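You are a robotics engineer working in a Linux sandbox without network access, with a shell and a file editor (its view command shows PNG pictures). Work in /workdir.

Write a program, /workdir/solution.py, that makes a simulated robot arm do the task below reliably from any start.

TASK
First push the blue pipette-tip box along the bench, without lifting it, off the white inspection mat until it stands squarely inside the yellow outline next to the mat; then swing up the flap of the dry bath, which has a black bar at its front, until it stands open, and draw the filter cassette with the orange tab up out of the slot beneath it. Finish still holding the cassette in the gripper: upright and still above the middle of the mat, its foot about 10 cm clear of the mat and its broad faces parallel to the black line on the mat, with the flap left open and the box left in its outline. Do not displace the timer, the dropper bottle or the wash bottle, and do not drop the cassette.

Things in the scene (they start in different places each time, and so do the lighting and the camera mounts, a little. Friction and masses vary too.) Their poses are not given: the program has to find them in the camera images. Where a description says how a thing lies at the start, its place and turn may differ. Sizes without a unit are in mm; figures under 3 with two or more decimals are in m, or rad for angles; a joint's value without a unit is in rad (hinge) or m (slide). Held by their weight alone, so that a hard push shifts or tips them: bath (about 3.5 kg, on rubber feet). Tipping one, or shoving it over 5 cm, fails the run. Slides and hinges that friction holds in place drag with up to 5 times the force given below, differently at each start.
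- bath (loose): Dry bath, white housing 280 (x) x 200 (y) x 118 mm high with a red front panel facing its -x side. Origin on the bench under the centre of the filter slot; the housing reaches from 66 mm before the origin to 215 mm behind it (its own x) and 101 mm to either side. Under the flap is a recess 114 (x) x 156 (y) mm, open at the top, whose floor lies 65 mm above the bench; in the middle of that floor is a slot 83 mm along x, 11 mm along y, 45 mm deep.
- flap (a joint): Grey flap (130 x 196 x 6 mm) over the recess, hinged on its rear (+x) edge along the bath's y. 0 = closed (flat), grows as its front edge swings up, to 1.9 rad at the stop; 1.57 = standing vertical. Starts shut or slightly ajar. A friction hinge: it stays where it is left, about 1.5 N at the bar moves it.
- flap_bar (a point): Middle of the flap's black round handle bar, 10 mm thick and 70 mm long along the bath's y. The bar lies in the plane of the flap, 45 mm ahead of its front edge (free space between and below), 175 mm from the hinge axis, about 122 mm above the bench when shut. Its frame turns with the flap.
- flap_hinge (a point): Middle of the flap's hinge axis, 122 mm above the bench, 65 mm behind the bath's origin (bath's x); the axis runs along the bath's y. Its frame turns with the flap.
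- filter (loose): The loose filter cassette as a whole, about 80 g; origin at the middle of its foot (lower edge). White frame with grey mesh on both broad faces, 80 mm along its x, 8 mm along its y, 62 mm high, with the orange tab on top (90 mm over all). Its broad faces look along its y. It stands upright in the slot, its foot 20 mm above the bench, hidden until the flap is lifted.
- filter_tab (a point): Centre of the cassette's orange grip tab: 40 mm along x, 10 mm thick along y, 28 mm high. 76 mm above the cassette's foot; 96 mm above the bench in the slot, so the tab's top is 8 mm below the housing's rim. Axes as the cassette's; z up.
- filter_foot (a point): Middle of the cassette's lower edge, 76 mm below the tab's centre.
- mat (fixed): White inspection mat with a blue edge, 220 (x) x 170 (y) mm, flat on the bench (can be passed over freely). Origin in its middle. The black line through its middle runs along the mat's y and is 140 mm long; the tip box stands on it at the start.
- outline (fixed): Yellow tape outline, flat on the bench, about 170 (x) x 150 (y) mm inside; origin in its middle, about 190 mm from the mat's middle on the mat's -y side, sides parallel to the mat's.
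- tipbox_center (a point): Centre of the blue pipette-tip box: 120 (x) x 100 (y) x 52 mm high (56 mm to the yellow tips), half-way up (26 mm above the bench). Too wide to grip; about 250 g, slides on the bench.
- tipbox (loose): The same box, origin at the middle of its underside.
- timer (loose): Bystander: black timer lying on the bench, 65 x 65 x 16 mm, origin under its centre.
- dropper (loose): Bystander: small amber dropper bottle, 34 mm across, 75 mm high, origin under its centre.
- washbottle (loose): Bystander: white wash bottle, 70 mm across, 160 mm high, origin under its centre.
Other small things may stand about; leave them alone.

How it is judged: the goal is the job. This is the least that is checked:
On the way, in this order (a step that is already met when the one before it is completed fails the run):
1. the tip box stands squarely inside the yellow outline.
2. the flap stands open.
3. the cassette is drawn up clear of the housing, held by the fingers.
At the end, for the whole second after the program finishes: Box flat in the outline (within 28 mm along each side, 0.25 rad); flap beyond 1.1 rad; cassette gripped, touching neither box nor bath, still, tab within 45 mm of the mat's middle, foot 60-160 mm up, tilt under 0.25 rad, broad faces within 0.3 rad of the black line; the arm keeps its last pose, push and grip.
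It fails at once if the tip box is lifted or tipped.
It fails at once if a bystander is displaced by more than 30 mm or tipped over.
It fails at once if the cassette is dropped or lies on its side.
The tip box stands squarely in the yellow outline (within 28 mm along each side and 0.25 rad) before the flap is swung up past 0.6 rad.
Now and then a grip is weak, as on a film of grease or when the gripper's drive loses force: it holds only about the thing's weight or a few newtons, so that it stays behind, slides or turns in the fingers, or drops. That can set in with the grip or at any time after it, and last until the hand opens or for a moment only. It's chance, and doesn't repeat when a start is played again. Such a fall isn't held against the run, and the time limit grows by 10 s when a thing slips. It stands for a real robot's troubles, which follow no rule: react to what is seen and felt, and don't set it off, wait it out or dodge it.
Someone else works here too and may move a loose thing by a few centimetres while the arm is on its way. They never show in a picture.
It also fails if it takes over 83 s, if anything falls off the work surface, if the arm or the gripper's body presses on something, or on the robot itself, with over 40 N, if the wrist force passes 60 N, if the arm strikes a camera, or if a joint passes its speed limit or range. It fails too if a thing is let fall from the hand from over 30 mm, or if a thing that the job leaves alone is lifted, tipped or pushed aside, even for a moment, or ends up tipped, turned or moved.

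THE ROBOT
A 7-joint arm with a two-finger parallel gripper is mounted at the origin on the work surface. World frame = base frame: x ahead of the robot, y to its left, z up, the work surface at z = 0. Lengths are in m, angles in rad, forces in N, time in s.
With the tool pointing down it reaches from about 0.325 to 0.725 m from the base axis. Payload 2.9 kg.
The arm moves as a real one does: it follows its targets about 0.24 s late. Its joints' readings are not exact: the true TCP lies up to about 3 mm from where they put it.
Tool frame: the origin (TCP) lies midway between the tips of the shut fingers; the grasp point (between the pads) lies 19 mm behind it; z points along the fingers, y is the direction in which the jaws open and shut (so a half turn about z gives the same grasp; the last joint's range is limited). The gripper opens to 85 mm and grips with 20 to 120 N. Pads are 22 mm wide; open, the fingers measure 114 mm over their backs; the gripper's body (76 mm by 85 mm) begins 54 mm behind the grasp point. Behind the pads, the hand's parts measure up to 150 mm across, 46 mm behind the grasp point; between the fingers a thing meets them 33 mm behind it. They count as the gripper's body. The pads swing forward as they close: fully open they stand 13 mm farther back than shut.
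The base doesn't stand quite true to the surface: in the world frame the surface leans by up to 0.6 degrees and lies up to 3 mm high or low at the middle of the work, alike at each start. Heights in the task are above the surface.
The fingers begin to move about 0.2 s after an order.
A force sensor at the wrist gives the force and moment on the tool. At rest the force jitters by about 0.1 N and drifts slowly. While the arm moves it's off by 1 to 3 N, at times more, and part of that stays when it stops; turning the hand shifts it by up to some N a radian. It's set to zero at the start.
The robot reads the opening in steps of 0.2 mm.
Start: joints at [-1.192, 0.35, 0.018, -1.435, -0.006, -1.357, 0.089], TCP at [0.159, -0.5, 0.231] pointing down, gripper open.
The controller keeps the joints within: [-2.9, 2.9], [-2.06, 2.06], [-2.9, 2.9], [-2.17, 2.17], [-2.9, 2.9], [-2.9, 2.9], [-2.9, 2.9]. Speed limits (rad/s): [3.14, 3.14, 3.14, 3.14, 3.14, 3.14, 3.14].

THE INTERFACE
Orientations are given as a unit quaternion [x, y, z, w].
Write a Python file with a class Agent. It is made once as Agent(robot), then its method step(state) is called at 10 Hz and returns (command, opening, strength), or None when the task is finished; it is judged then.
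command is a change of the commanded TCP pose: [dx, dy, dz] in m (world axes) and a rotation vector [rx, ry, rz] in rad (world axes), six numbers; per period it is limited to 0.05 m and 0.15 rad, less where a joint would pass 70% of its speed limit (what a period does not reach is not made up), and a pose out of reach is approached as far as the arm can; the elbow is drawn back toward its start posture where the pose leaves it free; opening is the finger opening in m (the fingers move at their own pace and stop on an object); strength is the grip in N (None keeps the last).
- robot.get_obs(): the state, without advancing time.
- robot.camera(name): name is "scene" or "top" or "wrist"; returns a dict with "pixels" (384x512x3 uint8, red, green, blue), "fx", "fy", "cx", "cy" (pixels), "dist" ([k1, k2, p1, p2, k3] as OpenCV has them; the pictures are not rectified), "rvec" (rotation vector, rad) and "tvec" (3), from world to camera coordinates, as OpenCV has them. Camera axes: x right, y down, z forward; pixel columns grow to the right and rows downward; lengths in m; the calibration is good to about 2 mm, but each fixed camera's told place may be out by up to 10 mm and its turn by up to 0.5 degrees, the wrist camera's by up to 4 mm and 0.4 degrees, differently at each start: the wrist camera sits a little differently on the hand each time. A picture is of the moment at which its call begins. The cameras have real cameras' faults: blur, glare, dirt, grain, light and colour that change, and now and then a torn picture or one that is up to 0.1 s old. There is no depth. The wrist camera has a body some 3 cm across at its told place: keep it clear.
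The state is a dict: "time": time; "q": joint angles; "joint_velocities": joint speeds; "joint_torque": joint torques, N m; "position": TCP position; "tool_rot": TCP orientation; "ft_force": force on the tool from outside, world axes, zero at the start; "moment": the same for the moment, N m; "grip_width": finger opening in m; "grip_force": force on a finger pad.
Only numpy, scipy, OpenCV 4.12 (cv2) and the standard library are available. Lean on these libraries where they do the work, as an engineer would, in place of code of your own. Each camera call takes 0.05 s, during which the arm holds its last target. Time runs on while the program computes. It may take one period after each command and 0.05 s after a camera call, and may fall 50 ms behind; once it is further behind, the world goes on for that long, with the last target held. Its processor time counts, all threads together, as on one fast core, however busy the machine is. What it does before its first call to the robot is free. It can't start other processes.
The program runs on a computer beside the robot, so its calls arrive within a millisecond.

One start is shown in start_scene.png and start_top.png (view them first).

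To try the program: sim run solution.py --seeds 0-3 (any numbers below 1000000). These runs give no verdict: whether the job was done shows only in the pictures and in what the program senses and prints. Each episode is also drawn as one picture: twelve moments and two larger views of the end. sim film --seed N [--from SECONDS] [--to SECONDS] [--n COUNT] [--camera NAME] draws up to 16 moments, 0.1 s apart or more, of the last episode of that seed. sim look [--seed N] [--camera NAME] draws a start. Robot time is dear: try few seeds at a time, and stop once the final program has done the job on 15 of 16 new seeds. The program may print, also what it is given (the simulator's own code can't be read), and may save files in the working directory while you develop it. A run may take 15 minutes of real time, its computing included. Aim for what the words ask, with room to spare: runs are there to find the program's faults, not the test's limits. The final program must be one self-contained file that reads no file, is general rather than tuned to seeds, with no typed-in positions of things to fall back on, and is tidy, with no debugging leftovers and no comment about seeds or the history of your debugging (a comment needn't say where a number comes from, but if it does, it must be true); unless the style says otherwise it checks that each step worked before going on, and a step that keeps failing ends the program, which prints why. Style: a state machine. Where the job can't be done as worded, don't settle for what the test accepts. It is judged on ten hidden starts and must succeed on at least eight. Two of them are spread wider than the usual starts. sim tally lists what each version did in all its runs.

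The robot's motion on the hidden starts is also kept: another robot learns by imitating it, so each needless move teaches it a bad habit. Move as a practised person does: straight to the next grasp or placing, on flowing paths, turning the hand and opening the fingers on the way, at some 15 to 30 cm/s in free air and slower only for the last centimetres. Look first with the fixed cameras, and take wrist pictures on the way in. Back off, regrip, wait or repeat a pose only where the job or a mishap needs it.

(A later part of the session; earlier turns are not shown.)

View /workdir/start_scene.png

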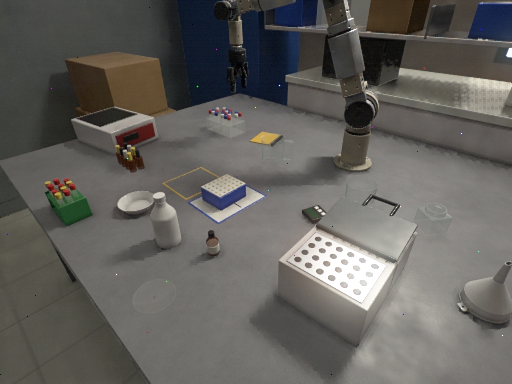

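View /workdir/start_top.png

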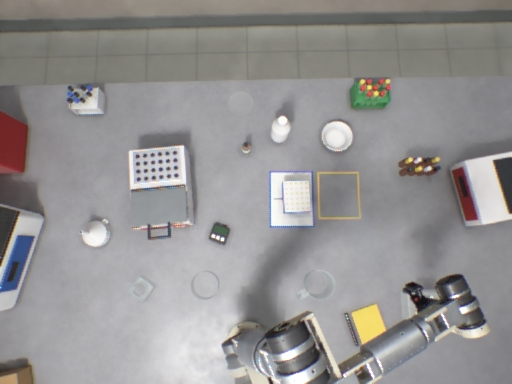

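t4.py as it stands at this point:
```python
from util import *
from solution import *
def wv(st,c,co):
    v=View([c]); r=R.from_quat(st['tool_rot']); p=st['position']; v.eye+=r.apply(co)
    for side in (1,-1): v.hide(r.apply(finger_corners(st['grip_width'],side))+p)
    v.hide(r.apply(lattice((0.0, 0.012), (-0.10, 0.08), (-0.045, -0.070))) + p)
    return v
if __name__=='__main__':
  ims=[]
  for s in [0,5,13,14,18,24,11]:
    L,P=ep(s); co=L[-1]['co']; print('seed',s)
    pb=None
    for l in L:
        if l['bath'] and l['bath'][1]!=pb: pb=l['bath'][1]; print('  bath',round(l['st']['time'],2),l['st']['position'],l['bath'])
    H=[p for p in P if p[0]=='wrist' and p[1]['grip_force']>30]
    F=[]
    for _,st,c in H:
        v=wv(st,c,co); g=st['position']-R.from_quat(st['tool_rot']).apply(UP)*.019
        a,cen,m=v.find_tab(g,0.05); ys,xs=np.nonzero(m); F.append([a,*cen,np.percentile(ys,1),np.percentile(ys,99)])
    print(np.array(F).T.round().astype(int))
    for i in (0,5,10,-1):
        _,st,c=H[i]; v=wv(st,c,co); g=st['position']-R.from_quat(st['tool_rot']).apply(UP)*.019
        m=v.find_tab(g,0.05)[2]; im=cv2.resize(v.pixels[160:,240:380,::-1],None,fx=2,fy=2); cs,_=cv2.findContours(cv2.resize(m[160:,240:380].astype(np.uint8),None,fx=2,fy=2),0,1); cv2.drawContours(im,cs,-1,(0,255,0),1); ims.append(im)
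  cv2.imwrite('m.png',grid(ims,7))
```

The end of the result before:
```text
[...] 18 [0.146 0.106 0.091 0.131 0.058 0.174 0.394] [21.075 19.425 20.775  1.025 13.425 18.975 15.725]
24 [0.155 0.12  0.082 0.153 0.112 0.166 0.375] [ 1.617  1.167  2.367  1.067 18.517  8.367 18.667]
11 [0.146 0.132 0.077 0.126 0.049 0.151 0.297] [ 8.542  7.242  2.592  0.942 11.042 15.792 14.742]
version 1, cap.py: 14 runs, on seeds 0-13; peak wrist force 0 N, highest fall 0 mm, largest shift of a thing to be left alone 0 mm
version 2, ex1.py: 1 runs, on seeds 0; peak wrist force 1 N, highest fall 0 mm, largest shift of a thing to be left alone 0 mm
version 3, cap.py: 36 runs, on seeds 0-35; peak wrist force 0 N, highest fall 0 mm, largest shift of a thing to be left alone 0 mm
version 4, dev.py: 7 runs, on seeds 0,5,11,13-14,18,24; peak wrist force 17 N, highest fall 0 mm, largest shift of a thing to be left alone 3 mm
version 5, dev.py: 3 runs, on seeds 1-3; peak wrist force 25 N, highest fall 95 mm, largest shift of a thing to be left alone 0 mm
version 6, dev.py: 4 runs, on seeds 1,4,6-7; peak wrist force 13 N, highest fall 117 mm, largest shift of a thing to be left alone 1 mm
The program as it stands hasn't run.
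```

```bash
cd /workdir; python3 -c "
from t4 import *
for s in (1,4,6,7,13,18):
    L,P=ep(s); S=sorted([l['st'] for l in L]+[p[1] for p in P],key=lambda s:s['time']); t=np.array([x['time'] for x in S]); V=np.array([x['joint_velocities'] for x in S]); Q=np.array([x['q'] for x in S])
    E=np.diff(Q,axis=0)-(V[1:]+V[:-1])/2*np.diff(t)[:,None]
    print(s,[(round(float(t[i]),2),int(np.abs(E[i]).argmax())+1,round(float(np.abs(E[i]).max()),4)) for i in np.argsort(-np.abs(E).max(1))[:5]])
L,P=ep(13)
ims=[]
for a in (3.9,4.2,4.5,4.7,8.3,10.5,10.9,22.5):
    _,st,c=min([p for p in P if p[0]=='wrist'],key=lambda p:abs(p[1]['time']-a))
    im=np.ascontiguousarray(ortho(c,0.07,.60,.76,-.08,.08,0.0004)); cv2.putText(im,'%.1f'%st['time'],(5,20),0,.6,(0,0,255),2)
    for k in range(0,400,50): cv2.line(im,(k,0),(k,400),(0,160,0)); cv2.line(im,(0,k),(400,k),(0,160,0))
    ims.append(im)
cv2.imwrite('m.png',grid(ims,4))
top=View([p[2] for p in P if p[0]=='top'][:3]); print(find_bottles(top,L[0]['box'][0],L[0]['bath'][0],compose(L[0]['mat'][0],OUTLINE_ON_MAT)),L[0]['mat'],L[35]['mat'])
"
```

View /workdir/m.png

```text
1 [(10.16, 7, 0.0152), (4.86, 7, 0.015), (16.31, 7, 0.0128), (17.26, 7, 0.0075), (9.61, 7, 0.0069)]
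4 [(17.36, 7, 0.0347), (17.46, 7, 0.0246), (4.86, 7, 0.0175), (18.26, 7, 0.0108), (4.76, 7, 0.0091)]
6 [(2.67, 1, 0.0118), (9.17, 3, 0.0096), (4.22, 7, 0.0082), (2.52, 7, 0.0064), (19.97, 7, 0.0063)]
7 [(8.99, 3, 0.0136), (9.14, 6, 0.0126), (4.29, 7, 0.0082), (16.94, 7, 0.0062), (11.49, 3, 0.0061)]
13 [(7.09, 5, 0.0218), (7.24, 5, 0.0203), (3.14, 5, 0.0164), (2.84, 7, 0.0119), (20.39, 6, 0.0105)]
18 [(19.12, 6, 0.0127), (5.62, 7, 0.0102), (18.38, 7, 0.0097), (18.98, 4, 0.0085), (10.62, 6, 0.0072)]
[(array([ 0.785, -0.201,  0.   ]), 0.035, 0.16), (array([0.705, 0.006, 0.   ]), 0.017, 0.075)] (array([ 0.664, -0.096, -0.169]), 0) (array([ 0.648, -0.102, -0.171]), 11)
```

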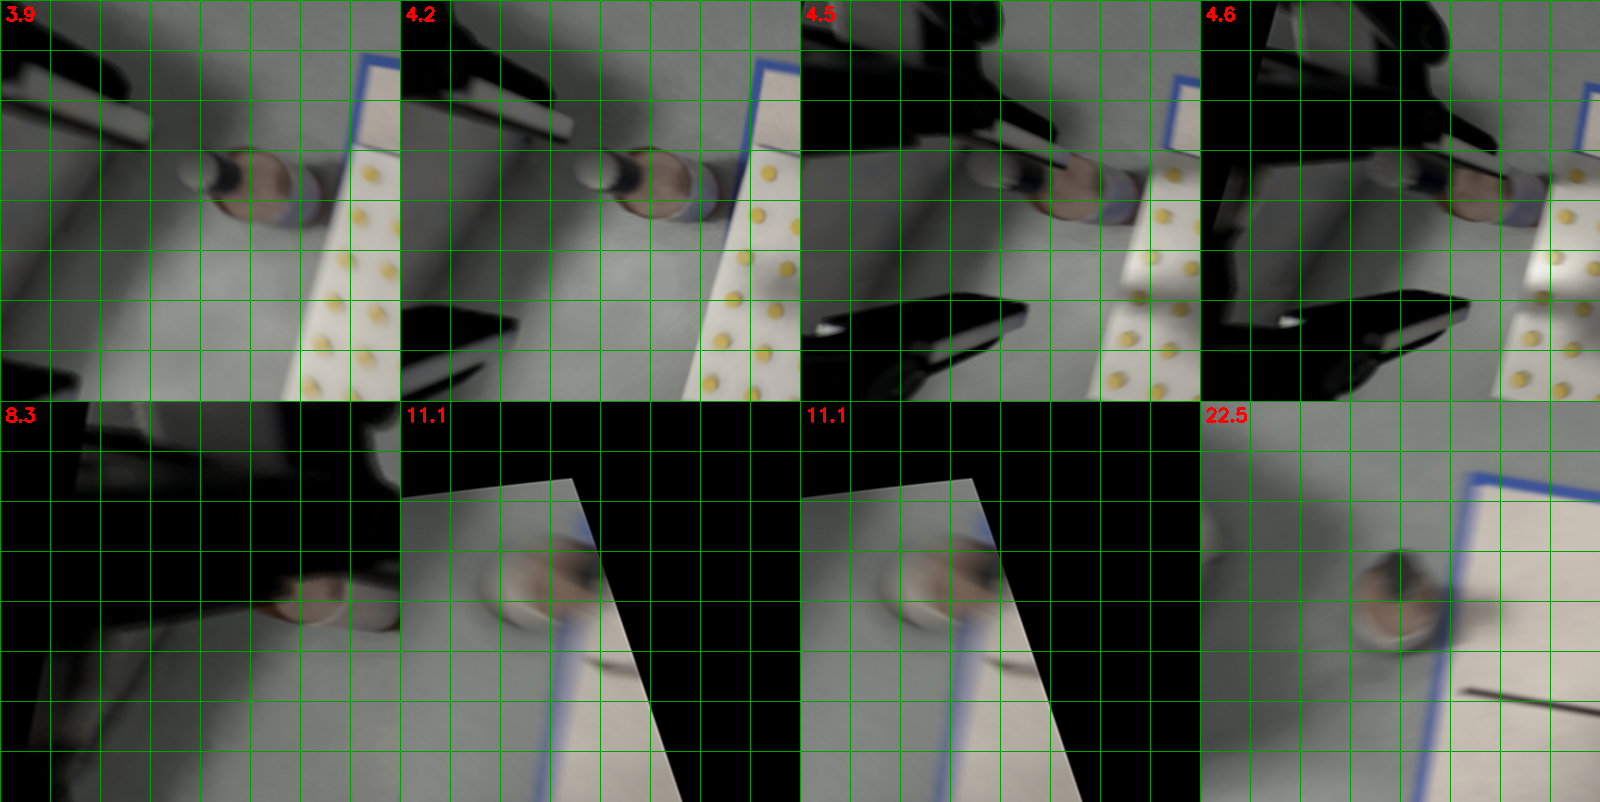

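```bash
cd /workdir; python3 -c "
from t4 import *
for s,a,b in ((4,17.1,18.5),(1,16,16.8),(1,9.9,10.6),(1,4.6,5.2),(7,16.1,17),(6,16.3,17)):
    L,P=ep(s); print(s,L[-1]['bath'],L[-1]['tab'])
    for l in L:
        st=l['st']
        if a<st['time']<b: print('   %.2f'%st['time'],(st['position']-l['pose'][:3])*1e3,(R.from_quat(st['tool_rot'])*rotation_of(l['pose']).inv()).as_rotvec(),st['q'][6].round(4),st['joint_velocities'][6].round(2),'F',st['ft_force'].round(1),'M',st['moment'].round(2),st['joint_torque'][6].round(2),round(st['grip_width']*1e3,1),round(st['grip_force']))
sheet(4,16.3,18.2,8)"
```

View /workdir/m.png

```text
4 (array([ 0.514,  0.262, -0.226]), 7) (array([ 0.515,  0.253, -0.226]), 10)
   17.16 [-1.062 -0.408  5.64 ] [-0.008 -0.004  0.002] 1.1697 0.03 F [0.5 0.  0.1] M [ 0.05  0.2  -0.  ] 0.08 40.0 0
   17.26 [-0.694 -0.794  1.534] [-0.008 -0.004  0.002] 1.1709 0.0 F [ 0.8 -0.5 -0.1] M [ 0.06  0.19 -0.  ] 0.1 40.0 0
   17.36 [-0.08  -1.086 -0.22 ] [-0.01  -0.006  0.003] 1.1709 0.0 F [0.7 0.  0.2] M [ 0.05  0.19 -0.  ] -0.05 26.8 0
   17.46 [-0.039 -1.474 -1.296] [-0.01  -0.006  0.   ] 1.1721 0.72 F [ 0.9 -1.8  0.9] M [-0.03  0.1  -0.02] -0.09 11.7 2
   17.56 [ 0.052 -1.202 -1.242] [-0.004 -0.008 -0.012] 1.1821 -0.03 F [0.9 2.  8. ] M [-0.01 -0.3  -0.67] -0.84 9.9 49
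   17.66 [ 0.06  -1.184 -6.284] [-0.003 -0.009 -0.011] 1.1794 -0.02 F [ 0.8  1.8 10.6] M [-0.11 -0.42 -0.71] -0.83 9.9 50
   17.81 [  0.057  -1.17  -25.   ] [-0.003 -0.009 -0.011] 1.1752 -0.04 F [1.6 1.5 8.5] M [-0.13 -0.44 -0.7 ] -0.85 9.9 50
   17.96 [ -0.09   -1.28  -54.851] [-0.003 -0.007 -0.009] 1.166 -0.11 F [ 6.6  1.7 -3.3] M [ 0.12 -0.68 -0.64] -0.87 9.9 50
   18.11 [ -1.712  -1.183 -82.304] [-0.007  0.001 -0.009] 1.1509 -0.12 F [ 7.   3.8 -8.7] M [ 0.71 -0.62 -0.46] -0.92 9.9 51
   18.26 [ -1.068   1.333 -93.37 ] [-0.01   0.     0.003] 1.1265 -0.18 F [ 4.2  1.8 -8.4] M [ 0.63 -0.35 -0.45] -0.84 9.9 48
   18.41 [  2.937  18.252 -85.898] [-0.023 -0.004  0.089] 1.089 -0.18 F [-1.1 -1.6  0.1] M [ 0.01  0.24 -0.02] -0.1 8.4 99
1 (array([0.62 , 0.201, 0.41 ]), 5) (array([0.621, 0.201, 0.41 ]), 10)
   16.01 [-2.192  5.477  3.596] [-0.006 -0.009  0.011] 0.0645 -0.03 F [0.2 1.1 0.1] M [-0.06  0.19  0.02] -0.08 40.0 0
   16.11 [-1.951  4.234 -0.017] [-0.005 -0.008  0.009] 0.0609 -0.04 F [-0.4  1.2 -0.1] M [-0.06  0.19  0.03] -0.11 40.0 0
   16.21 [-1.203  1.658 -1.66 ] [-0.005 -0.008  0.005] 0.0567 -0.04 F [-0.2  1.6  0. ] M [-0.07  0.18  0.02] -0.1 26.8 0
   16.31 [-0.81  -1.093 -2.75 ] [-0.005 -0.007  0.001] 0.0522 -0.04 F [0.2 2.  0.2] M [-0.08  0.18  0.02] -0.1 11.7 0
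   16.41 [-0.313 -2.322 -2.736] [-0.    -0.007 -0.011] 0.0583 -0.1 F [0.2 3.  4.8] M [0.35 0.04 0.02] -0.21 9.3 52
   16.51 [-0.664 -1.758 -7.772] [-0.003 -0.008 -0.005] 0.0513 -0.03 F [0.8 1.4 6.7] M [-0.01 -0.24 -0.03] -0.1 9.3 52
   16.66 [ -0.66   -1.809 -26.475] [-0.002 -0.008 -0.005] 0.0467 -0.04 F [1.1 1.8 4.4] M [ 0.03 -0.15  0.02] -0.09 9.3 52
1 (array([0.62 , 0.201, 0.41 ]), 5) (array([0.621, 0.201, 0.41 ]), 10)
   9.96 [-0.106 -2.384  7.814] [-0.008  0.003 -0.004] 1.6148 -0.05 F [-0.   0.3 -0.5] M [ 0.02 -0.01  0.01] -0.09 34.0 0
   10.06 [ 0.548 -4.048  2.776] [-0.009  0.003 -0.003] 1.611 -0.03 F [0.7 0.5 0.1] M [ 0.02 -0.02  0.  ] -0.09 34.0 0
   10.16 [ 1.387 -6.006  0.343] [-0.011  0.002 -0.004] 1.6082 -0.03 F [ 0.5 -0.4  0.2] M [-0.02 -0.04 -0.  ] -0.1 20.6 0
   10.26 [ 0.594 -6.16  -0.546] [-0.014  0.004 -0.015] 1.6187 -0.07 F [ 0.8 -0.8  3. ] M [-0.18 -0.06 -0.1 ] -0.21 9.3 20
   10.36 [-0.045 -6.441 -6.202] [-0.013  0.003 -0.013] 1.613 -0.05 F [ 1.3 -1.3  3. ] M [-0.19 -0.16 -0.12] -0.24 9.3 21
   10.46 [ -1.395  -7.072 -16.527] [-0.018  0.002 -0.006] 1.6095 -0.03 F [ 1.4 -2.5  3.3] M [-0.42 -0.2  -0.19] -0.3 9.3 21
   10.56 [ -3.832  -7.923 -31.203] [-0.019  0.004 -0.004] 1.6061 -0.02 F [ 3.4 -6.2 -1.1] M [-1.02 -0.54 -0.2 ] -0.33 9.3 21
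1 (array([0.62 , 0.201, 0.41 ]), 5) (array([0.621, 0.201, 0.41 ]), 10)
   4.66 [-0.765 27.414  4.072] [-0.006  0.005  0.02 ] 1.6741 -0.07 F [ 0.3 -0.2 -0.2] M [ 0.02 -0.01 -0.  ] -0.1 50.0 0
   4.76 [-1.579 38.324  1.235] [-0.005  0.007  0.034] 1.6638 -0.13 F [0.6 0.9 0.1] M [ 0.09 -0.04 -0.  ] -0.09 50.0 0
   4.86 [-4.06  39.665 -1.009] [-0.006  0.011  0.038] 1.6489 -0.16 F [ 0.2  0.6 -0. ] M [ 0.02 -0.02  0.  ] -0.1 50.0 0
   4.96 [-5.337 40.205 -1.634] [-0.005  0.014  0.053] 1.6205 -0.1 F [-1.   0.7 -0.7] M [ 0.22 -0.01  0.02] -0.06 50.0 0
   5.06 [-4.058 39.198 -1.379] [-0.006  0.011  0.05 ] 1.6085 -0.12 F [-1.1  0.8 -0.7] M [ 0.14 -0.01 -0.01] -0.11 50.0 0
   5.16 [-2.802 38.361 -1.095] [-0.006  0.007  0.047] 1.596 -0.13 F [-0.3 -0.1 -0.4] M [ 0.14 -0.01 -0.  ] -0.11 50.0 0
7 (array([ 0.621,  0.193, -0.289]), 6) (array([ 0.624,  0.195, -0.289]), 10)
   16.14 [-0.667 -0.012  3.273] [-0.009 -0.004  0.003] 1.0133 0.01 F [-0.6  0.7 -0.3] M [0.09 0.22 0.01] 0.1 40.0 0
   16.24 [-0.282 -0.417  0.106] [-0.011 -0.005  0.004] 1.0136 0.0 F [-0.5  0.2 -0.6] M [0.09 0.22 0.01] 0.05 40.0 0
   16.34 [-0.351 -0.461 -1.511] [-0.011 -0.005  0.003] 1.0126 -0.03 F [-0.6  0.1 -0.6] M [0.08 0.21 0.  ] -0.09 26.8 0
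   16.44 [-0.936 -0.483 -2.706] [-0.01  -0.004  0.002] 1.0097 -0.03 F [-0.3  0.3 -0.2] M [0.09 0.21 0.01] -0.09 11.7 0
   16.54 [-0.976 -0.41  -2.735] [-0.008 -0.005 -0.002] 1.0115 -0.0 F [0.3 0.9 4.2] M [ 0.1  -0.09  0.04] -0.13 9.3 52
   16.64 [-1.005 -0.478 -7.769] [-0.007 -0.006 -0.003] 1.0088 -0.03 F [-0.2  0.8  6.5] M [ 0.06 -0.14  0.03] -0.09 9.3 53
   16.79 [ -1.015  -0.473 -26.483] [-0.007 -0.005 -0.003] 1.0041 -0.03 F [0.5 0.5 4.1] M [ 0.04 -0.14  0.03] -0.11 9.3 53
   16.94 [ -2.415  -0.55  -56.23 ] [-0.008  0.    -0.004] 0.9978 0.01 F [-0.9  0.4 -1.6] M [0.09 0.19 0.  ] -0.11 9.3 52
6 (array([0.456, 0.313, 0.396]), 5) (array([0.455, 0.311, 0.396]), 10)
   16.32 [-0.929 -0.781  3.158] [-0.004 -0.008  0.002] 0.5274 0.01 F [-1.  -1.  -0.9] M [-0.09  0.24 -0.04] 0.09 40.0 0
   16.42 [-0.768 -0.919 -0.368] [-0.005 -0.009  0.003] 0.5277 0.0 F [-0.6 -0.2 -0.4] M [-0.08  0.23 -0.04] 0.04 40.0 0
   16.52 [-0.346 -1.08  -1.811] [-0.006 -0.01   0.004] 0.5265 -0.03 F [-0.6 -0.1 -0. ] M [-0.07  0.22 -0.03] -0.08 26.8 0
   16.62 [-0.936 -1.314 -3.001] [-0.006 -0.009  0.003] 0.5233 -0.03 F [-0.9 -0.5 -0.4] M [-0.07  0.23 -0.03] -0.09 11.7 0
   16.72 [-0.956 -1.159 -3.037] [-0.004 -0.009  0.   ] 0.5226 -0.03 F [-0.1  0.   5.1] M [ 0.1  -0.11 -0.02] -0.09 9.3 51
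   16.82 [-0.937 -1.184 -8.058] [-0.003 -0.01   0.   ] 0.5189 -0.03 F [-0.3 -0.2  6.7] M [ 0.06 -0.12 -0.03] -0.1 9.3 52
   16.97 [0. 0. 0.] [-0.003 -0.009  0.   ] 0.5138 -0.03 F [ 0.2 -0.1  3.9] M [ 0.03 -0.12 -0.03] -0.11 9.3 51
```

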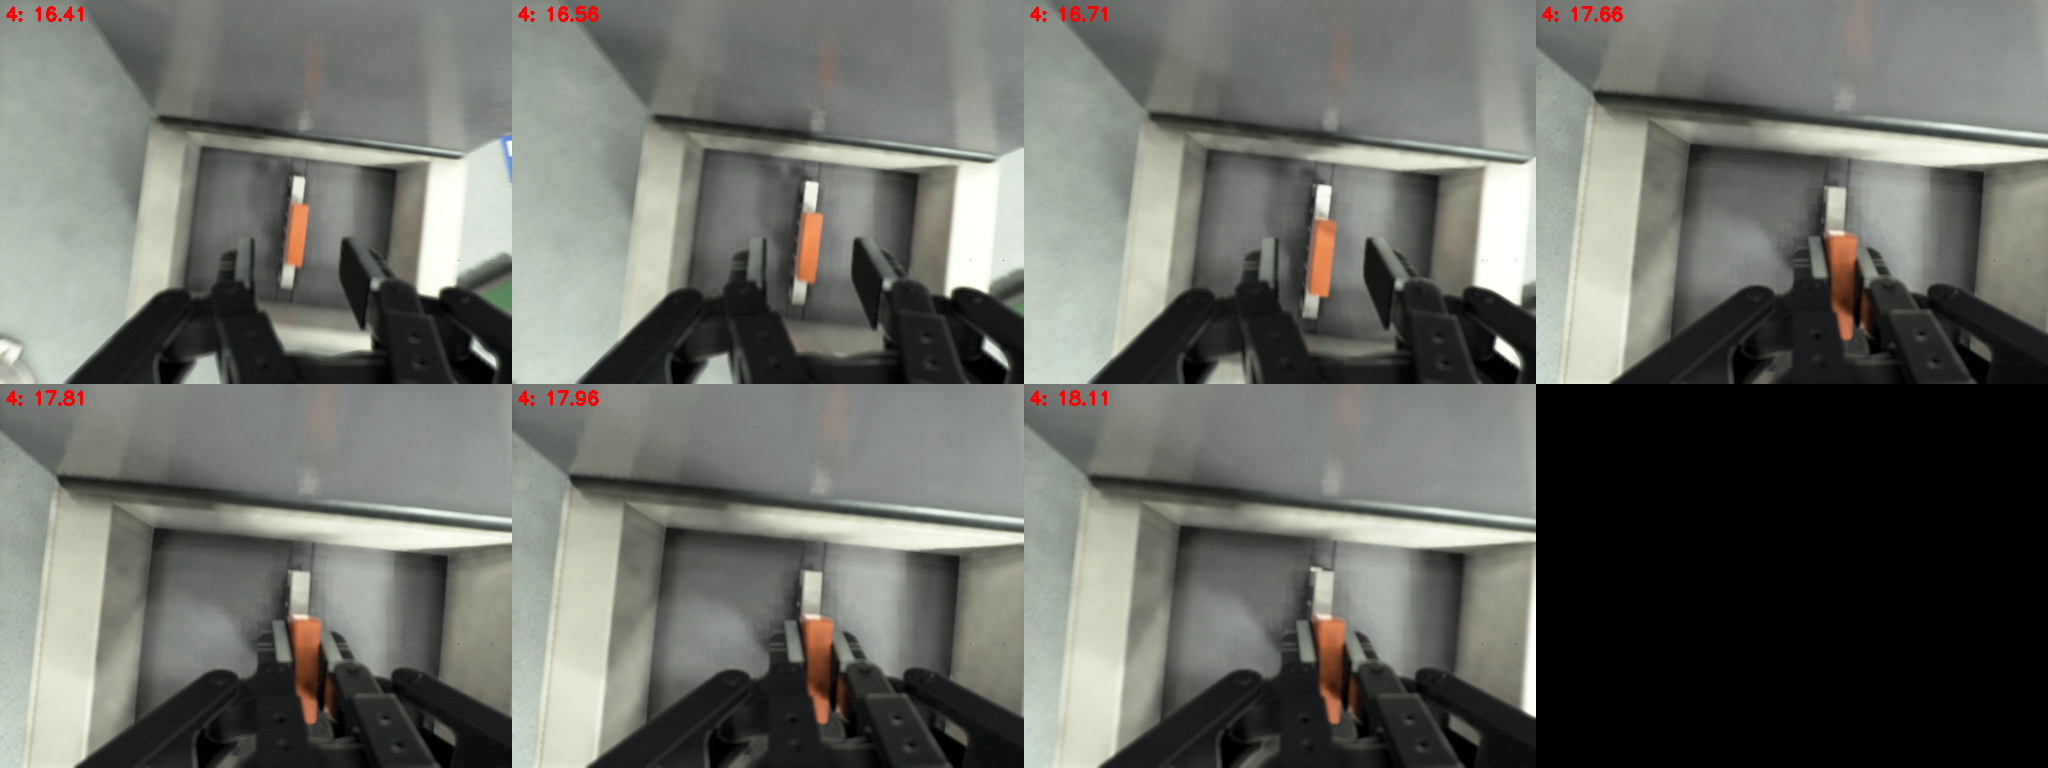

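```bash
cd /workdir; python3 -c "
from t4 import *
for s in (4,1,7):
  L,P=ep(s); co=L[-1]['co']; print('seed',s,'flap',L[30]['flap'],co)
  pb=None
  for l in L:
    if pb is None or np.abs(l['bath'][0]-pb).max()>.002: pb=l['bath'][0]; print('  ',round(l['st']['time'],2),l['st']['position'],l['bath'])
  b=L[40]['bath'][0]
  for n,st,c in P:
    if n=='scene': print('scene',st['time'],View([c]).fit(BATH,b,.054,.2,.006))
    if n=='wrist' and abs(st['grip_width']-.034)<.001:
        v=wv(st,c,co); m=make_model('dark',.003,WELLS+[HINGE_ROD]+handle_probes(L[30]['flap'])); f=v.fit(m,b,.054,.15,.006); g=v.fit(m,b,.054,0,.003); print('   w %.2f'%st['time'],f.place,'%.2f %.2f'%f[1:],g.place,'%.2f %.2f'%g[1:],v.visible_share(BATH,b).round(2))
    if n=='wrist' and abs(st['grip_width']-.04)<.001 and st['position'][2]<.3:
        v=wv(st,c,co); f=v.fit(TAB,b,.054,0,.003); T=f.place+np.arange(-.3,.3,.005)[:,None]*UP; sc=v.score(HINGE_ONLY,T); h=v.fit(HINGE_ONLY,f.place,.006,.2,.002); print('   t %.2f'%st['time'],f.place,'%.2f'%f.score,T[sc.argmax()][2].round(3),sc.max().round(2),h.place,h.score.round(2))
sheet(4,8,10,8)"
```

View /workdir/m.png

```text
seed 4 flap 0.14 [-0.002  0.001  0.   ]
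   0.0 [ 0.16  -0.498  0.228] (array([ 0.51 ,  0.253, -0.339]), 0)
   2.61 [ 0.378 -0.126  0.209] (array([ 0.513,  0.25 , -0.339]), 0)
   9.01 [0.414 0.242 0.249] (array([ 0.511,  0.253, -0.339]), 2)
   9.61 [0.408 0.293 0.17 ] (array([ 0.514,  0.262, -0.226]), 6)
scene 0.2 Fit(place=array([ 0.507,  0.247, -0.339]), score=np.float32(0.6260234), seen=np.float64(1.0))
scene 1.5583 Fit(place=array([ 0.507,  0.247, -0.339]), score=np.float32(0.701027), seen=np.float64(1.0))
scene 7.0083 Fit(place=array([ 0.507,  0.247, -0.339]), score=np.float32(0.72253126), seen=np.float64(1.0))
   w 7.96 [ 0.51   0.201 -0.451] 0.29 0.01 [ 0.46   0.201 -0.339] 0.00 0.00 0.0
   w 8.11 [ 0.482  0.224 -0.182] 0.68 0.01 [ 0.46   0.24  -0.339] 0.00 0.00 0.0
   w 8.26 [ 0.51   0.25  -0.336] 0.81 0.07 [ 0.511  0.251 -0.339] 0.81 0.07 0.1
   w 8.41 [ 0.504  0.245 -0.284] 0.79 0.16 [ 0.51   0.252 -0.339] 0.81 0.15 0.23
   w 8.56 [ 0.508  0.25  -0.308] 0.73 0.38 [ 0.51   0.25  -0.339] 0.72 0.34 0.45
   w 8.71 [ 0.51   0.252 -0.339] 0.78 0.40 [ 0.51   0.254 -0.339] 0.78 0.39 0.45
   w 8.86 [ 0.51   0.253 -0.328] 0.78 0.50 [ 0.511  0.254 -0.339] 0.78 0.49 0.42
   w 9.01 [ 0.51   0.254 -0.333] 0.77 0.53 [ 0.51   0.254 -0.339] 0.77 0.53 0.37
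   w 9.16 [ 0.51   0.254 -0.332] 0.71 0.48 [ 0.509  0.254 -0.339] 0.68 0.50 0.25
   w 9.31 [ 0.509  0.254 -0.327] 0.71 0.39 [ 0.509  0.254 -0.339] 0.72 0.38 0.12
   w 9.46 [ 0.514  0.263 -0.219] 0.78 0.32 [ 0.509  0.253 -0.339] 0.76 0.29 0.0
   w 9.61 [ 0.513  0.259 -0.27 ] 0.81 0.25 [ 0.512  0.254 -0.339] 0.80 0.25 0.0
   w 9.76 [ 0.513  0.261 -0.234] 0.81 0.25 [ 0.511  0.253 -0.339] 0.80 0.24 0.0
scene 13.8083 Fit(place=array([ 0.506,  0.247, -0.335]), score=np.float32(0.74537927), seen=np.float64(1.0))
scene 13.8583 Fit(place=array([ 0.506,  0.247, -0.335]), score=np.float32(0.7396085), seen=np.float64(1.0))
   t 15.81 [ 0.512  0.254 -0.339] 0.72 -0.299 0.38 [ 0.508  0.255 -0.33 ] 0.63
   t 15.96 [ 0.513  0.254 -0.339] 0.72 -0.289 0.31 [ 0.506  0.249 -0.33 ] 0.6
   t 16.11 [ 0.513  0.253 -0.339] 0.73 -0.289 0.32 [ 0.511  0.26  -0.327] 0.58
   t 16.26 [ 0.513  0.253 -0.339] 0.71 -0.269 0.29 [ 0.507  0.251 -0.338] 0.54
   t 16.41 [ 0.513  0.253 -0.339] 0.71 -0.284 0.27 [ 0.507  0.251 -0.34 ] 0.56
   t 16.56 [ 0.515  0.252 -0.339] 0.69 -0.229 0.26 [ 0.51   0.258 -0.324] 0.51
   t 16.71 [ 0.514  0.254 -0.339] 0.72 -0.254 0.32 [ 0.508  0.252 -0.337] 0.5
scene 21.6583 Fit(place=array([ 0.506,  0.248, -0.339]), score=np.float32(0.78684783), seen=np.float64(1.0))
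scene 23.1167 Fit(place=array([ 0.506,  0.248, -0.339]), score=np.float32(0.7863461), seen=np.float64(1.0))
scene 24.3917 Fit(place=array([ 0.506,  0.248, -0.339]), score=np.float32(0.76855206), seen=np.float64(1.0))
seed 1 flap 0.06 [0.002 0.002 0.   ]
   0.0 [ 0.16  -0.498  0.228] (array([0.61 , 0.208, 0.377]), 0)
   2.71 [ 0.444 -0.151  0.209] (array([0.621, 0.197, 0.377]), 0)
   9.31 [0.518 0.158 0.178] (array([0.62 , 0.201, 0.41 ]), 3)
scene 0.2 Fit(place=array([0.63 , 0.197, 0.381]), score=np.float32(0.7426353), seen=np.float64(1.0))
scene 1.8083 Fit(place=array([0.63 , 0.198, 0.377]), score=np.float32(0.74240786), seen=np.float64(1.0))
scene 7.1583 Fit(place=array([0.63 , 0.199, 0.372]), score=np.float32(0.75707555), seen=np.float64(1.0))
   w 7.81 [0.563 0.149 0.229] 0.00 0.00 [0.566 0.142 0.377] 0.00 0.00 0.0
   w 7.96 [0.563 0.149 0.229] 0.00 0.00 [0.566 0.142 0.377] 0.00 0.00 0.0
   w 8.11 [0.563 0.149 0.229] 0.00 0.00 [0.566 0.142 0.377] 0.00 0.00 0.0
   w 8.26 [0.571 0.158 0.384] 0.28 0.01 [0.571 0.159 0.377] 0.28 0.01 0.0
   w 8.41 [0.677 0.15  0.368] 0.32 0.10 [0.677 0.15  0.377] 0.31 0.10 0.0
   w 8.56 [0.626 0.195 0.345] 0.50 0.07 [0.624 0.197 0.377] 0.51 0.05 0.05
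   w 8.71 [0.622 0.199 0.359] 0.59 0.11 [0.622 0.197 0.377] 0.57 0.11 0.12
   w 8.86 [0.621 0.199 0.365] 0.66 0.27 [0.622 0.197 0.377] 0.62 0.28 0.2
   w 9.01 [0.62 0.2  0.38] 0.67 0.40 [0.62  0.2   0.377] 0.67 0.40 0.2
   w 9.16 [0.62  0.201 0.401] 0.67 0.33 [0.62  0.2   0.377] 0.67 0.33 0.1
   w 9.31 [0.622 0.199 0.382] 0.81 0.28 [0.622 0.199 0.377] 0.81 0.28 0.0
   w 9.46 [0.622 0.199 0.381] 0.82 0.25 [0.622 0.199 0.377] 0.82 0.25 0.0
   w 9.61 [0.621 0.199 0.381] 0.82 0.25 [0.621 0.199 0.377] 0.82 0.25 0.0
   t 14.51 [0.62  0.2   0.377] 0.72 0.367 0.34 [0.617 0.2   0.365] 0.6
   t 14.66 [0.62  0.2   0.377] 0.72 0.332 0.33 [0.615 0.202 0.368] 0.62
   t 14.81 [0.62  0.2   0.377] 0.72 0.332 0.3 [0.615 0.202 0.375] 0.63
   t 14.96 [0.62  0.2   0.377] 0.70 0.372 0.33 [0.616 0.202 0.371] 0.59
   t 15.11 [0.62  0.2   0.377] 0.71 0.397 0.4 [0.616 0.2   0.371] 0.65
   t 15.26 [0.622 0.201 0.377] 0.68 0.257 0.11 [0.616 0.199 0.373] 0.66
   t 15.41 [0.62  0.2   0.377] 0.72 0.337 0.37 [0.618 0.195 0.349] 0.62
   t 15.56 [0.619 0.2   0.377] 0.73 0.347 0.4 [0.619 0.194 0.358] 0.58
scene 20.2083 Fit(place=array([0.63 , 0.196, 0.381]), score=np.float32(0.7137159), seen=np.float64(1.0))
seed 7 flap 0.1 [0.    0.001 0.   ]
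   0.0 [ 0.16  -0.498  0.228] (array([ 0.625,  0.191, -0.289]), 0)
   1.84 [ 0.307 -0.316  0.219] (array([ 0.625,  0.193, -0.289]), 0)
   2.29 [ 0.373 -0.233  0.211] (array([ 0.624,  0.196, -0.289]), 0)
   8.99 [0.511 0.183 0.241] (array([ 0.622,  0.195, -0.289]), 1)
   9.44 [0.518 0.231 0.179] (array([ 0.62 ,  0.195, -0.289]), 4)
scene 0.2 Fit(place=array([ 0.618,  0.199, -0.297]), score=np.float32(0.8173777), seen=np.float64(1.0))
scene 1.2417 Fit(place=array([ 0.618,  0.199, -0.297]), score=np.float32(0.81729877), seen=np.float64(1.0))
scene 6.6917 Fit(place=array([ 0.618,  0.199, -0.297]), score=np.float32(0.8171702), seen=np.float64(1.0))
   w 7.94 [ 0.571  0.149 -0.436] 0.00 0.00 [ 0.569  0.141 -0.289] 0.00 0.00 0.0
   w 8.09 [ 0.599  0.155 -0.313] 0.16 0.01 [ 0.596  0.152 -0.289] 0.16 0.01 0.0
   w 8.24 [ 0.623  0.19  -0.306] 0.70 0.01 [ 0.621  0.19  -0.289] 0.71 0.01 0.0
   w 8.39 [ 0.63   0.199 -0.36 ] 0.44 0.05 [ 0.622  0.193 -0.289] 0.49 0.04 0.07
   w 8.54 [ 0.623  0.194 -0.291] 0.39 0.10 [ 0.622  0.193 -0.289] 0.39 0.10 0.17
   w 8.69 [ 0.623  0.196 -0.3  ] 0.44 0.24 [ 0.622  0.194 -0.289] 0.43 0.25 0.25
   w 8.84 [ 0.621  0.195 -0.291] 0.56 0.36 [ 0.622  0.195 -0.289] 0.56 0.36 0.3
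   w 8.99 [ 0.622  0.195 -0.297] 0.58 0.57 [ 0.621  0.195 -0.289] 0.58 0.57 0.43
   w 9.14 [ 0.62   0.195 -0.296] 0.52 0.41 [ 0.62   0.195 -0.289] 0.52 0.41 0.18
   w 9.29 [ 0.618  0.191 -0.338] 0.60 0.38 [ 0.62   0.194 -0.289] 0.60 0.37 0.12
   w 9.44 [ 0.619  0.19  -0.33 ] 0.62 0.30 [ 0.62   0.194 -0.289] 0.61 0.32 0.03
   w 9.59 [ 0.62   0.19  -0.336] 0.69 0.25 [ 0.621  0.193 -0.289] 0.68 0.25 0.0
   w 9.74 [ 0.619  0.187 -0.363] 0.67 0.24 [ 0.621  0.192 -0.289] 0.66 0.25 0.0
   t 14.64 [ 0.624  0.196 -0.289] 0.72 -0.294 0.39 [ 0.62   0.196 -0.287] 0.7
   t 14.79 [ 0.624  0.196 -0.289] 0.73 -0.294 0.41 [ 0.62   0.196 -0.29 ] 0.73
   t 14.94 [ 0.624  0.195 -0.289] 0.73 -0.294 0.34 [ 0.62   0.198 -0.29 ] 0.73
   t 15.09 [ 0.624  0.195 -0.289] 0.71 -0.284 0.46 [ 0.62   0.196 -0.287] 0.71
   t 15.24 [ 0.624  0.195 -0.289] 0.71 -0.294 0.45 [ 0.618  0.189 -0.291] 0.76
   t 15.39 [ 0.624  0.195 -0.289] 0.72 -0.279 0.44 [ 0.622  0.201 -0.287] 0.73
   t 15.54 [ 0.624  0.195 -0.289] 0.72 -0.284 0.42 [ 0.622  0.2   -0.285] 0.7
   t 15.69 [ 0.623  0.195 -0.289] 0.72 -0.284 0.51 [ 0.621  0.199 -0.289] 0.72
scene 21.0917 Fit(place=array([ 0.621,  0.2  , -0.309]), score=np.float32(0.8022996), seen=np.float64(1.0))
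```

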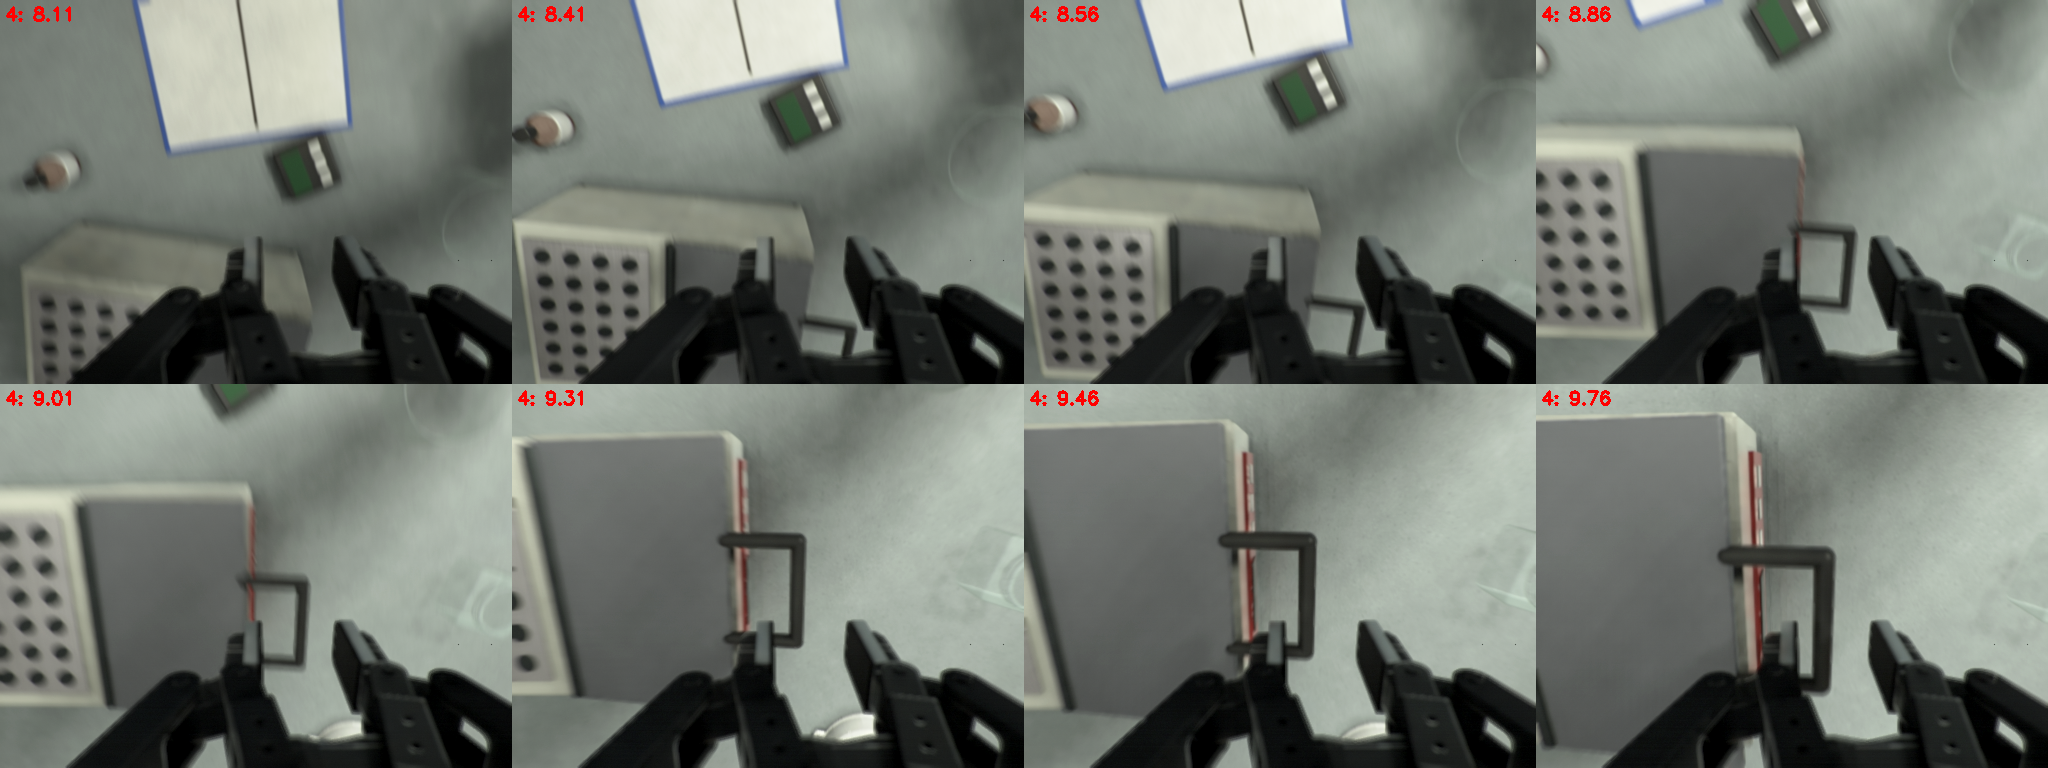

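```bash
cd /workdir; cat > t5.py <<'E'
from t4 import *
def edges(v):
    step=0.0002
    image=cv2.GaussianBlur(v.colour('orange'),(0,0),1.0)
    def drop(along,across,axis):
        pts=lattice(along,across,[TAB_HALF[2]]) if axis==0 else lattice(across,along,[TAB_HALF[2]]).reshape(len(across),len(along),3).transpose(1,0,2)
        px=v.project(pts).reshape(len(along),len(across),2).astype(np.float32)
        line=cv2.remap(image,px,None,1,borderMode=1).mean(1)
        fall=line[:-10]-line[10:]; w=np.maximum(fall-0.6*fall.max(),0)
        return (w@along[5:-5])/w.sum(),fall.max()
    front,c1=drop(np.arange(.008,.036,step),np.linspace(-.002,.002,5),0)
    side,c2=drop(np.arange(-.004,.012,step),front-np.linspace(.003,.008,6),1)
    near,c3=drop(np.arange(.002,-.014,-step),front-np.linspace(.002,.005,6),1)
    return front*1e3,side*1e3,near*1e3,c1,c2
np.set_printoptions(precision=1)
for s in (0,5,13,14,18,24,11,1,2,3,4,6,7):
    L,P=ep(s); co=L[-1]['co']; co=np.r_[0,co,0] if np.ndim(co)==0 else co
    t0=[l['st']['time'] for l in L if l['st']['grip_force']>40][0]; F=[]
    for n,st,c in P:
        if n=='wrist' and st['time']>t0 and .008<st['grip_width']<.011:
            v=wv(st,c,co); r=R.from_quat(st['tool_rot']); v.move_to_frame(st['position']-r.apply(UP)*.019,r*rotation_of(hand_pose(np.zeros(3),0,LEAN,np.pi)).inv()); F.append(edges(v))
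    F=np.array(F); print(s,v.eye*1e3,F[0,:3],'contrast %.2f %.2f'%tuple(F[:,3:].min(0))); print((F[:,:2]-F[0,:2]).T)
E
python3 t5.py
```

```text
0 [ 33.9  20.5 141.7] [22.   7.  -4.5] contrast 0.01 0.00
[[  0.    0.    0.   -0.    1.6   1.9   0.2   0.5  -1.4   0.  -12.5   0.2   0.2   0.2   0.1   0.2 -12.7  -6.1 -11.2   0.1]
 [  0.    0.2   0.1   0.3   0.8   2.6  -0.5   2.1   3.7   0.3  -8.2  -1.5  -0.2  -0.4  -0.3  -0.7  -7.5   2.2   3.2  -1.1]]
5 [ 33.9  19.8 141.7] [23.1  6.5 -5.1] contrast 0.27 0.21
[[ 0.  -0.  -0.1 -0.1 -0.2 -0.1 -0.   0.   2.1  0.   0.1 -0.1 -0.2  0.2  8.7 -0.  -0.1 -0.1 -0.  -0. ]
 [ 0.  -0.1 -0.1  0.   0.   0.1  0.1  0.1  2.5  0.2  0.   0.  -0.1 -0.1  2.8 -0.2 -0.3 -0.5 -0.4 -0.4]]
13 [ 33.9  21.4 141.7] [22.   8.  -4.4] contrast 0.08 0.15
[[ 0.  -0.   0.  -0.  -0.   1.3  0.   0.  -0.  -0.3 -0.4 -0.5 -0.4 -0.5 -0.4 -0.4 -0.4 -0.4 -9.9 -8.7 -0.5 -0.6 -0.6]
 [ 0.  -0.   0.1  0.1  0.1  2.2  0.3 -0.1 -0.1 -0.3 -0.7 -0.7 -1.1 -0.9 -1.3 -1.3 -1.1 -1.  -3.5 -3.6 -1.  -0.9 -0.9]]
14 [ 33.9  20.1 141.7] [23.2  6.8 -4.6] contrast 0.01 -0.00
[[ 0.  -0.1  0.7  1.5  1.5  1.5  1.5  1.6  1.6  1.6 -3.3  1.2  1.2  1.2  1.1  1.   4.   0.9  0.9]
 [ 0.  -0.3 -0.4 -0.1 -0.3 -0.4 -0.3 -0.6 -0.6 -0.4  nan -0.5 -0.8 -0.8 -0.8 -1.   0.7 -1.  -1. ]]
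18 [ 23.   22.  143.7] [21.5  5.9 -4.3] contrast 0.01 -0.01
[[  0.   -0.1  -0.   -0.1  -0.2  -0.2  -0.2  -0.2  -0.2  -0.2  -0.8   0.2   5.8  -0.1  -0.1  -0.2  -0.2  -0.3  -3.2  -0.4  -0.4 -11.4]
 [  0.    0.    0.1   0.1   0.1   0.2   0.3  -0.    0.3   0.6   nan  -0.2  -1.8   0.5   0.7   0.4  -0.   -0.3   4.9  -0.5  -0.6   0.9]]
24 [ 33.9  15.6 141.7] [26.9  7.3 -5.9] contrast 0.12 0.07
[[ 0.   0.   0.7 -1.9  0.7 -2.7  1.2 -0.1 -0.1 -0.1 -0.2 -0.2 -0.3 -0.4 -0.5 -0.6 -0.6 -0.7 -0.6 -0.5 -0.5]
 [ 0.  -0.   0.4 -0.1  0.7  0.2 -3.4 -1.3 -0.1 -0.2 -0.2 -0.3 -0.  -0.4 -0.5 -0.9 -1.3 -0.9 -0.6 -0.7 -1.2]]
11 [ 33.9  20.2 141.7] [23.5  8.  -3.9] contrast 0.00 0.00
[[  0.    0.   -0.1  -0.1  -0.1  -0.1  -0.1  -0.1   0.   -0.3  -0.1  -0.1  -0.1  -0.    0.    0.1   0.1   0.1 -12.8   0.1   6.1   0.2   0.2   0.2   0.1   0.    0.1   0.1]
 [  0.   -0.    0.1  -0.1  -0.7  -0.2  -1.   -1.4  -0.6  -0.3  -0.9  -2.3  -1.7  -1.4  -1.8  -1.7  -1.7  -1.2  -6.2  -1.6  -7.2  -1.7  -1.7  -1.7  -1.9  -2.1  -2.2  -2.1]]
1 [ 35.6  16.6 142.3] [20.4  6.  -4.4] contrast 0.05 0.20
[[ 0.  -0.1 -0.3 -0.2 -0.7 -0.6 -0.6 -0.5 -0.5 -9.7 -0.5 -0.5 -0.2 -0.2 -0.2 -0.1 -0.2 10.9 -0.4]
 [ 0.   0.  -0.1 -0.4 -0.1  0.1  0.2  0.3  0.4 -3.1  0.6  0.7  0.8  0.8  0.7  0.5  0.1 -0.2 -0. ]]
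2 [ 36.2  19.7 142.5] [20.7  6.5 -4.4] contrast 0.14 0.22
[[ 0.  -0.   0.   0.   0.4  0.   0.   0.  -0.  -0.  -0.2 -0.  -0.1 -0.1 -2.7 -0.2 -0.3 -0.3 -0.3 -0.2 -0.3 -0.3 -0.3]
 [ 0.  -0.   0.  -0.   0.3  0.1  0.2  0.2  0.2  0.3  0.3  0.3  0.2 -0.1  3.8 -0.5 -0.8 -0.6 -0.7 -0.7 -0.7 -0.6 -0.4]]
3 [ 33.9  19.5 141.7] [21.5  5.8 -4.8] contrast 0.32 0.21
[[ 0.  -0.   0.5  0.3  0.8]
 [ 0.  -0.4  0.3  0.5  1.2]]
4 [ 31.8  17.6 141. ] [18.8  5.1 -6.1] contrast 0.01 0.07
[[ 0.  -0.   0.  -0.2 -0.2 -0.1 -0.1 -0.1 -8.1 -1.2 -0.1 -0.  -0.  -0.   0.   0.1  0.1  0.2  0.1  0.2  0.2]
 [ 0.   0.   0.1  0.  -0.  -0.1 -0.1 -0.1  5.6  5.2 -0.1 -0.2 -0.2 -0.2 -0.3 -0.2 -0.2 -0.2 -0.2 -0.2 -0.2]]
6 [ 33.5  20.7 141.6] [20.8  6.7 -4.5] contrast 0.02 0.02
[[ 0.   0.  -1.3 -1.3 -1.6 -1.6 -1.5 -1.5 -1.5 -1.4 -1.2 -1.1  1.7 -1.4 -1.2 -1.2 -3.6 -1.1 -1.2  4.5 -1.2 -1.2 -1.3  4.7 -1.2  5.5 -1.2 -1.2]
 [ 0.   0.3 -0.4 -0.1  0.  -0.2 -0.   0.1 -0.  -0.3  0.1  0.   4.  -0.1 -0.3 -0.  -1.   0.   0.1  3.5 -0.  -0.1  0.1  2.7 -0.1  1.9 -0.  -0. ]]
7 [ 34.2  18.3 141.8] [21.7  6.2 -4.5] contrast 0.05 0.00
[[ 0.   0.  -0.1 -0.1 -0.   0.1  0.5  0.7  0.7  0.3  0.5 -0.7  0.5  0.5  0.5  0.4 -3.3  0.3  0.3  1.1  0.4  0.  -5.4  0. ]
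 [ 0.   0.   0.  -0.   0.3  0.4  0.4  0.6  0.6  0.5  0.4  4.6  0.4  0.4  0.4  0.6  4.4  0.7  0.7 -6.   0.7  0.8  3.8  0.4]]
/workdir/t5.py:10: RuntimeWarning: invalid value encountered in scalar divide
  return (w@along[5:-5])/w.sum(),fall.max()
```

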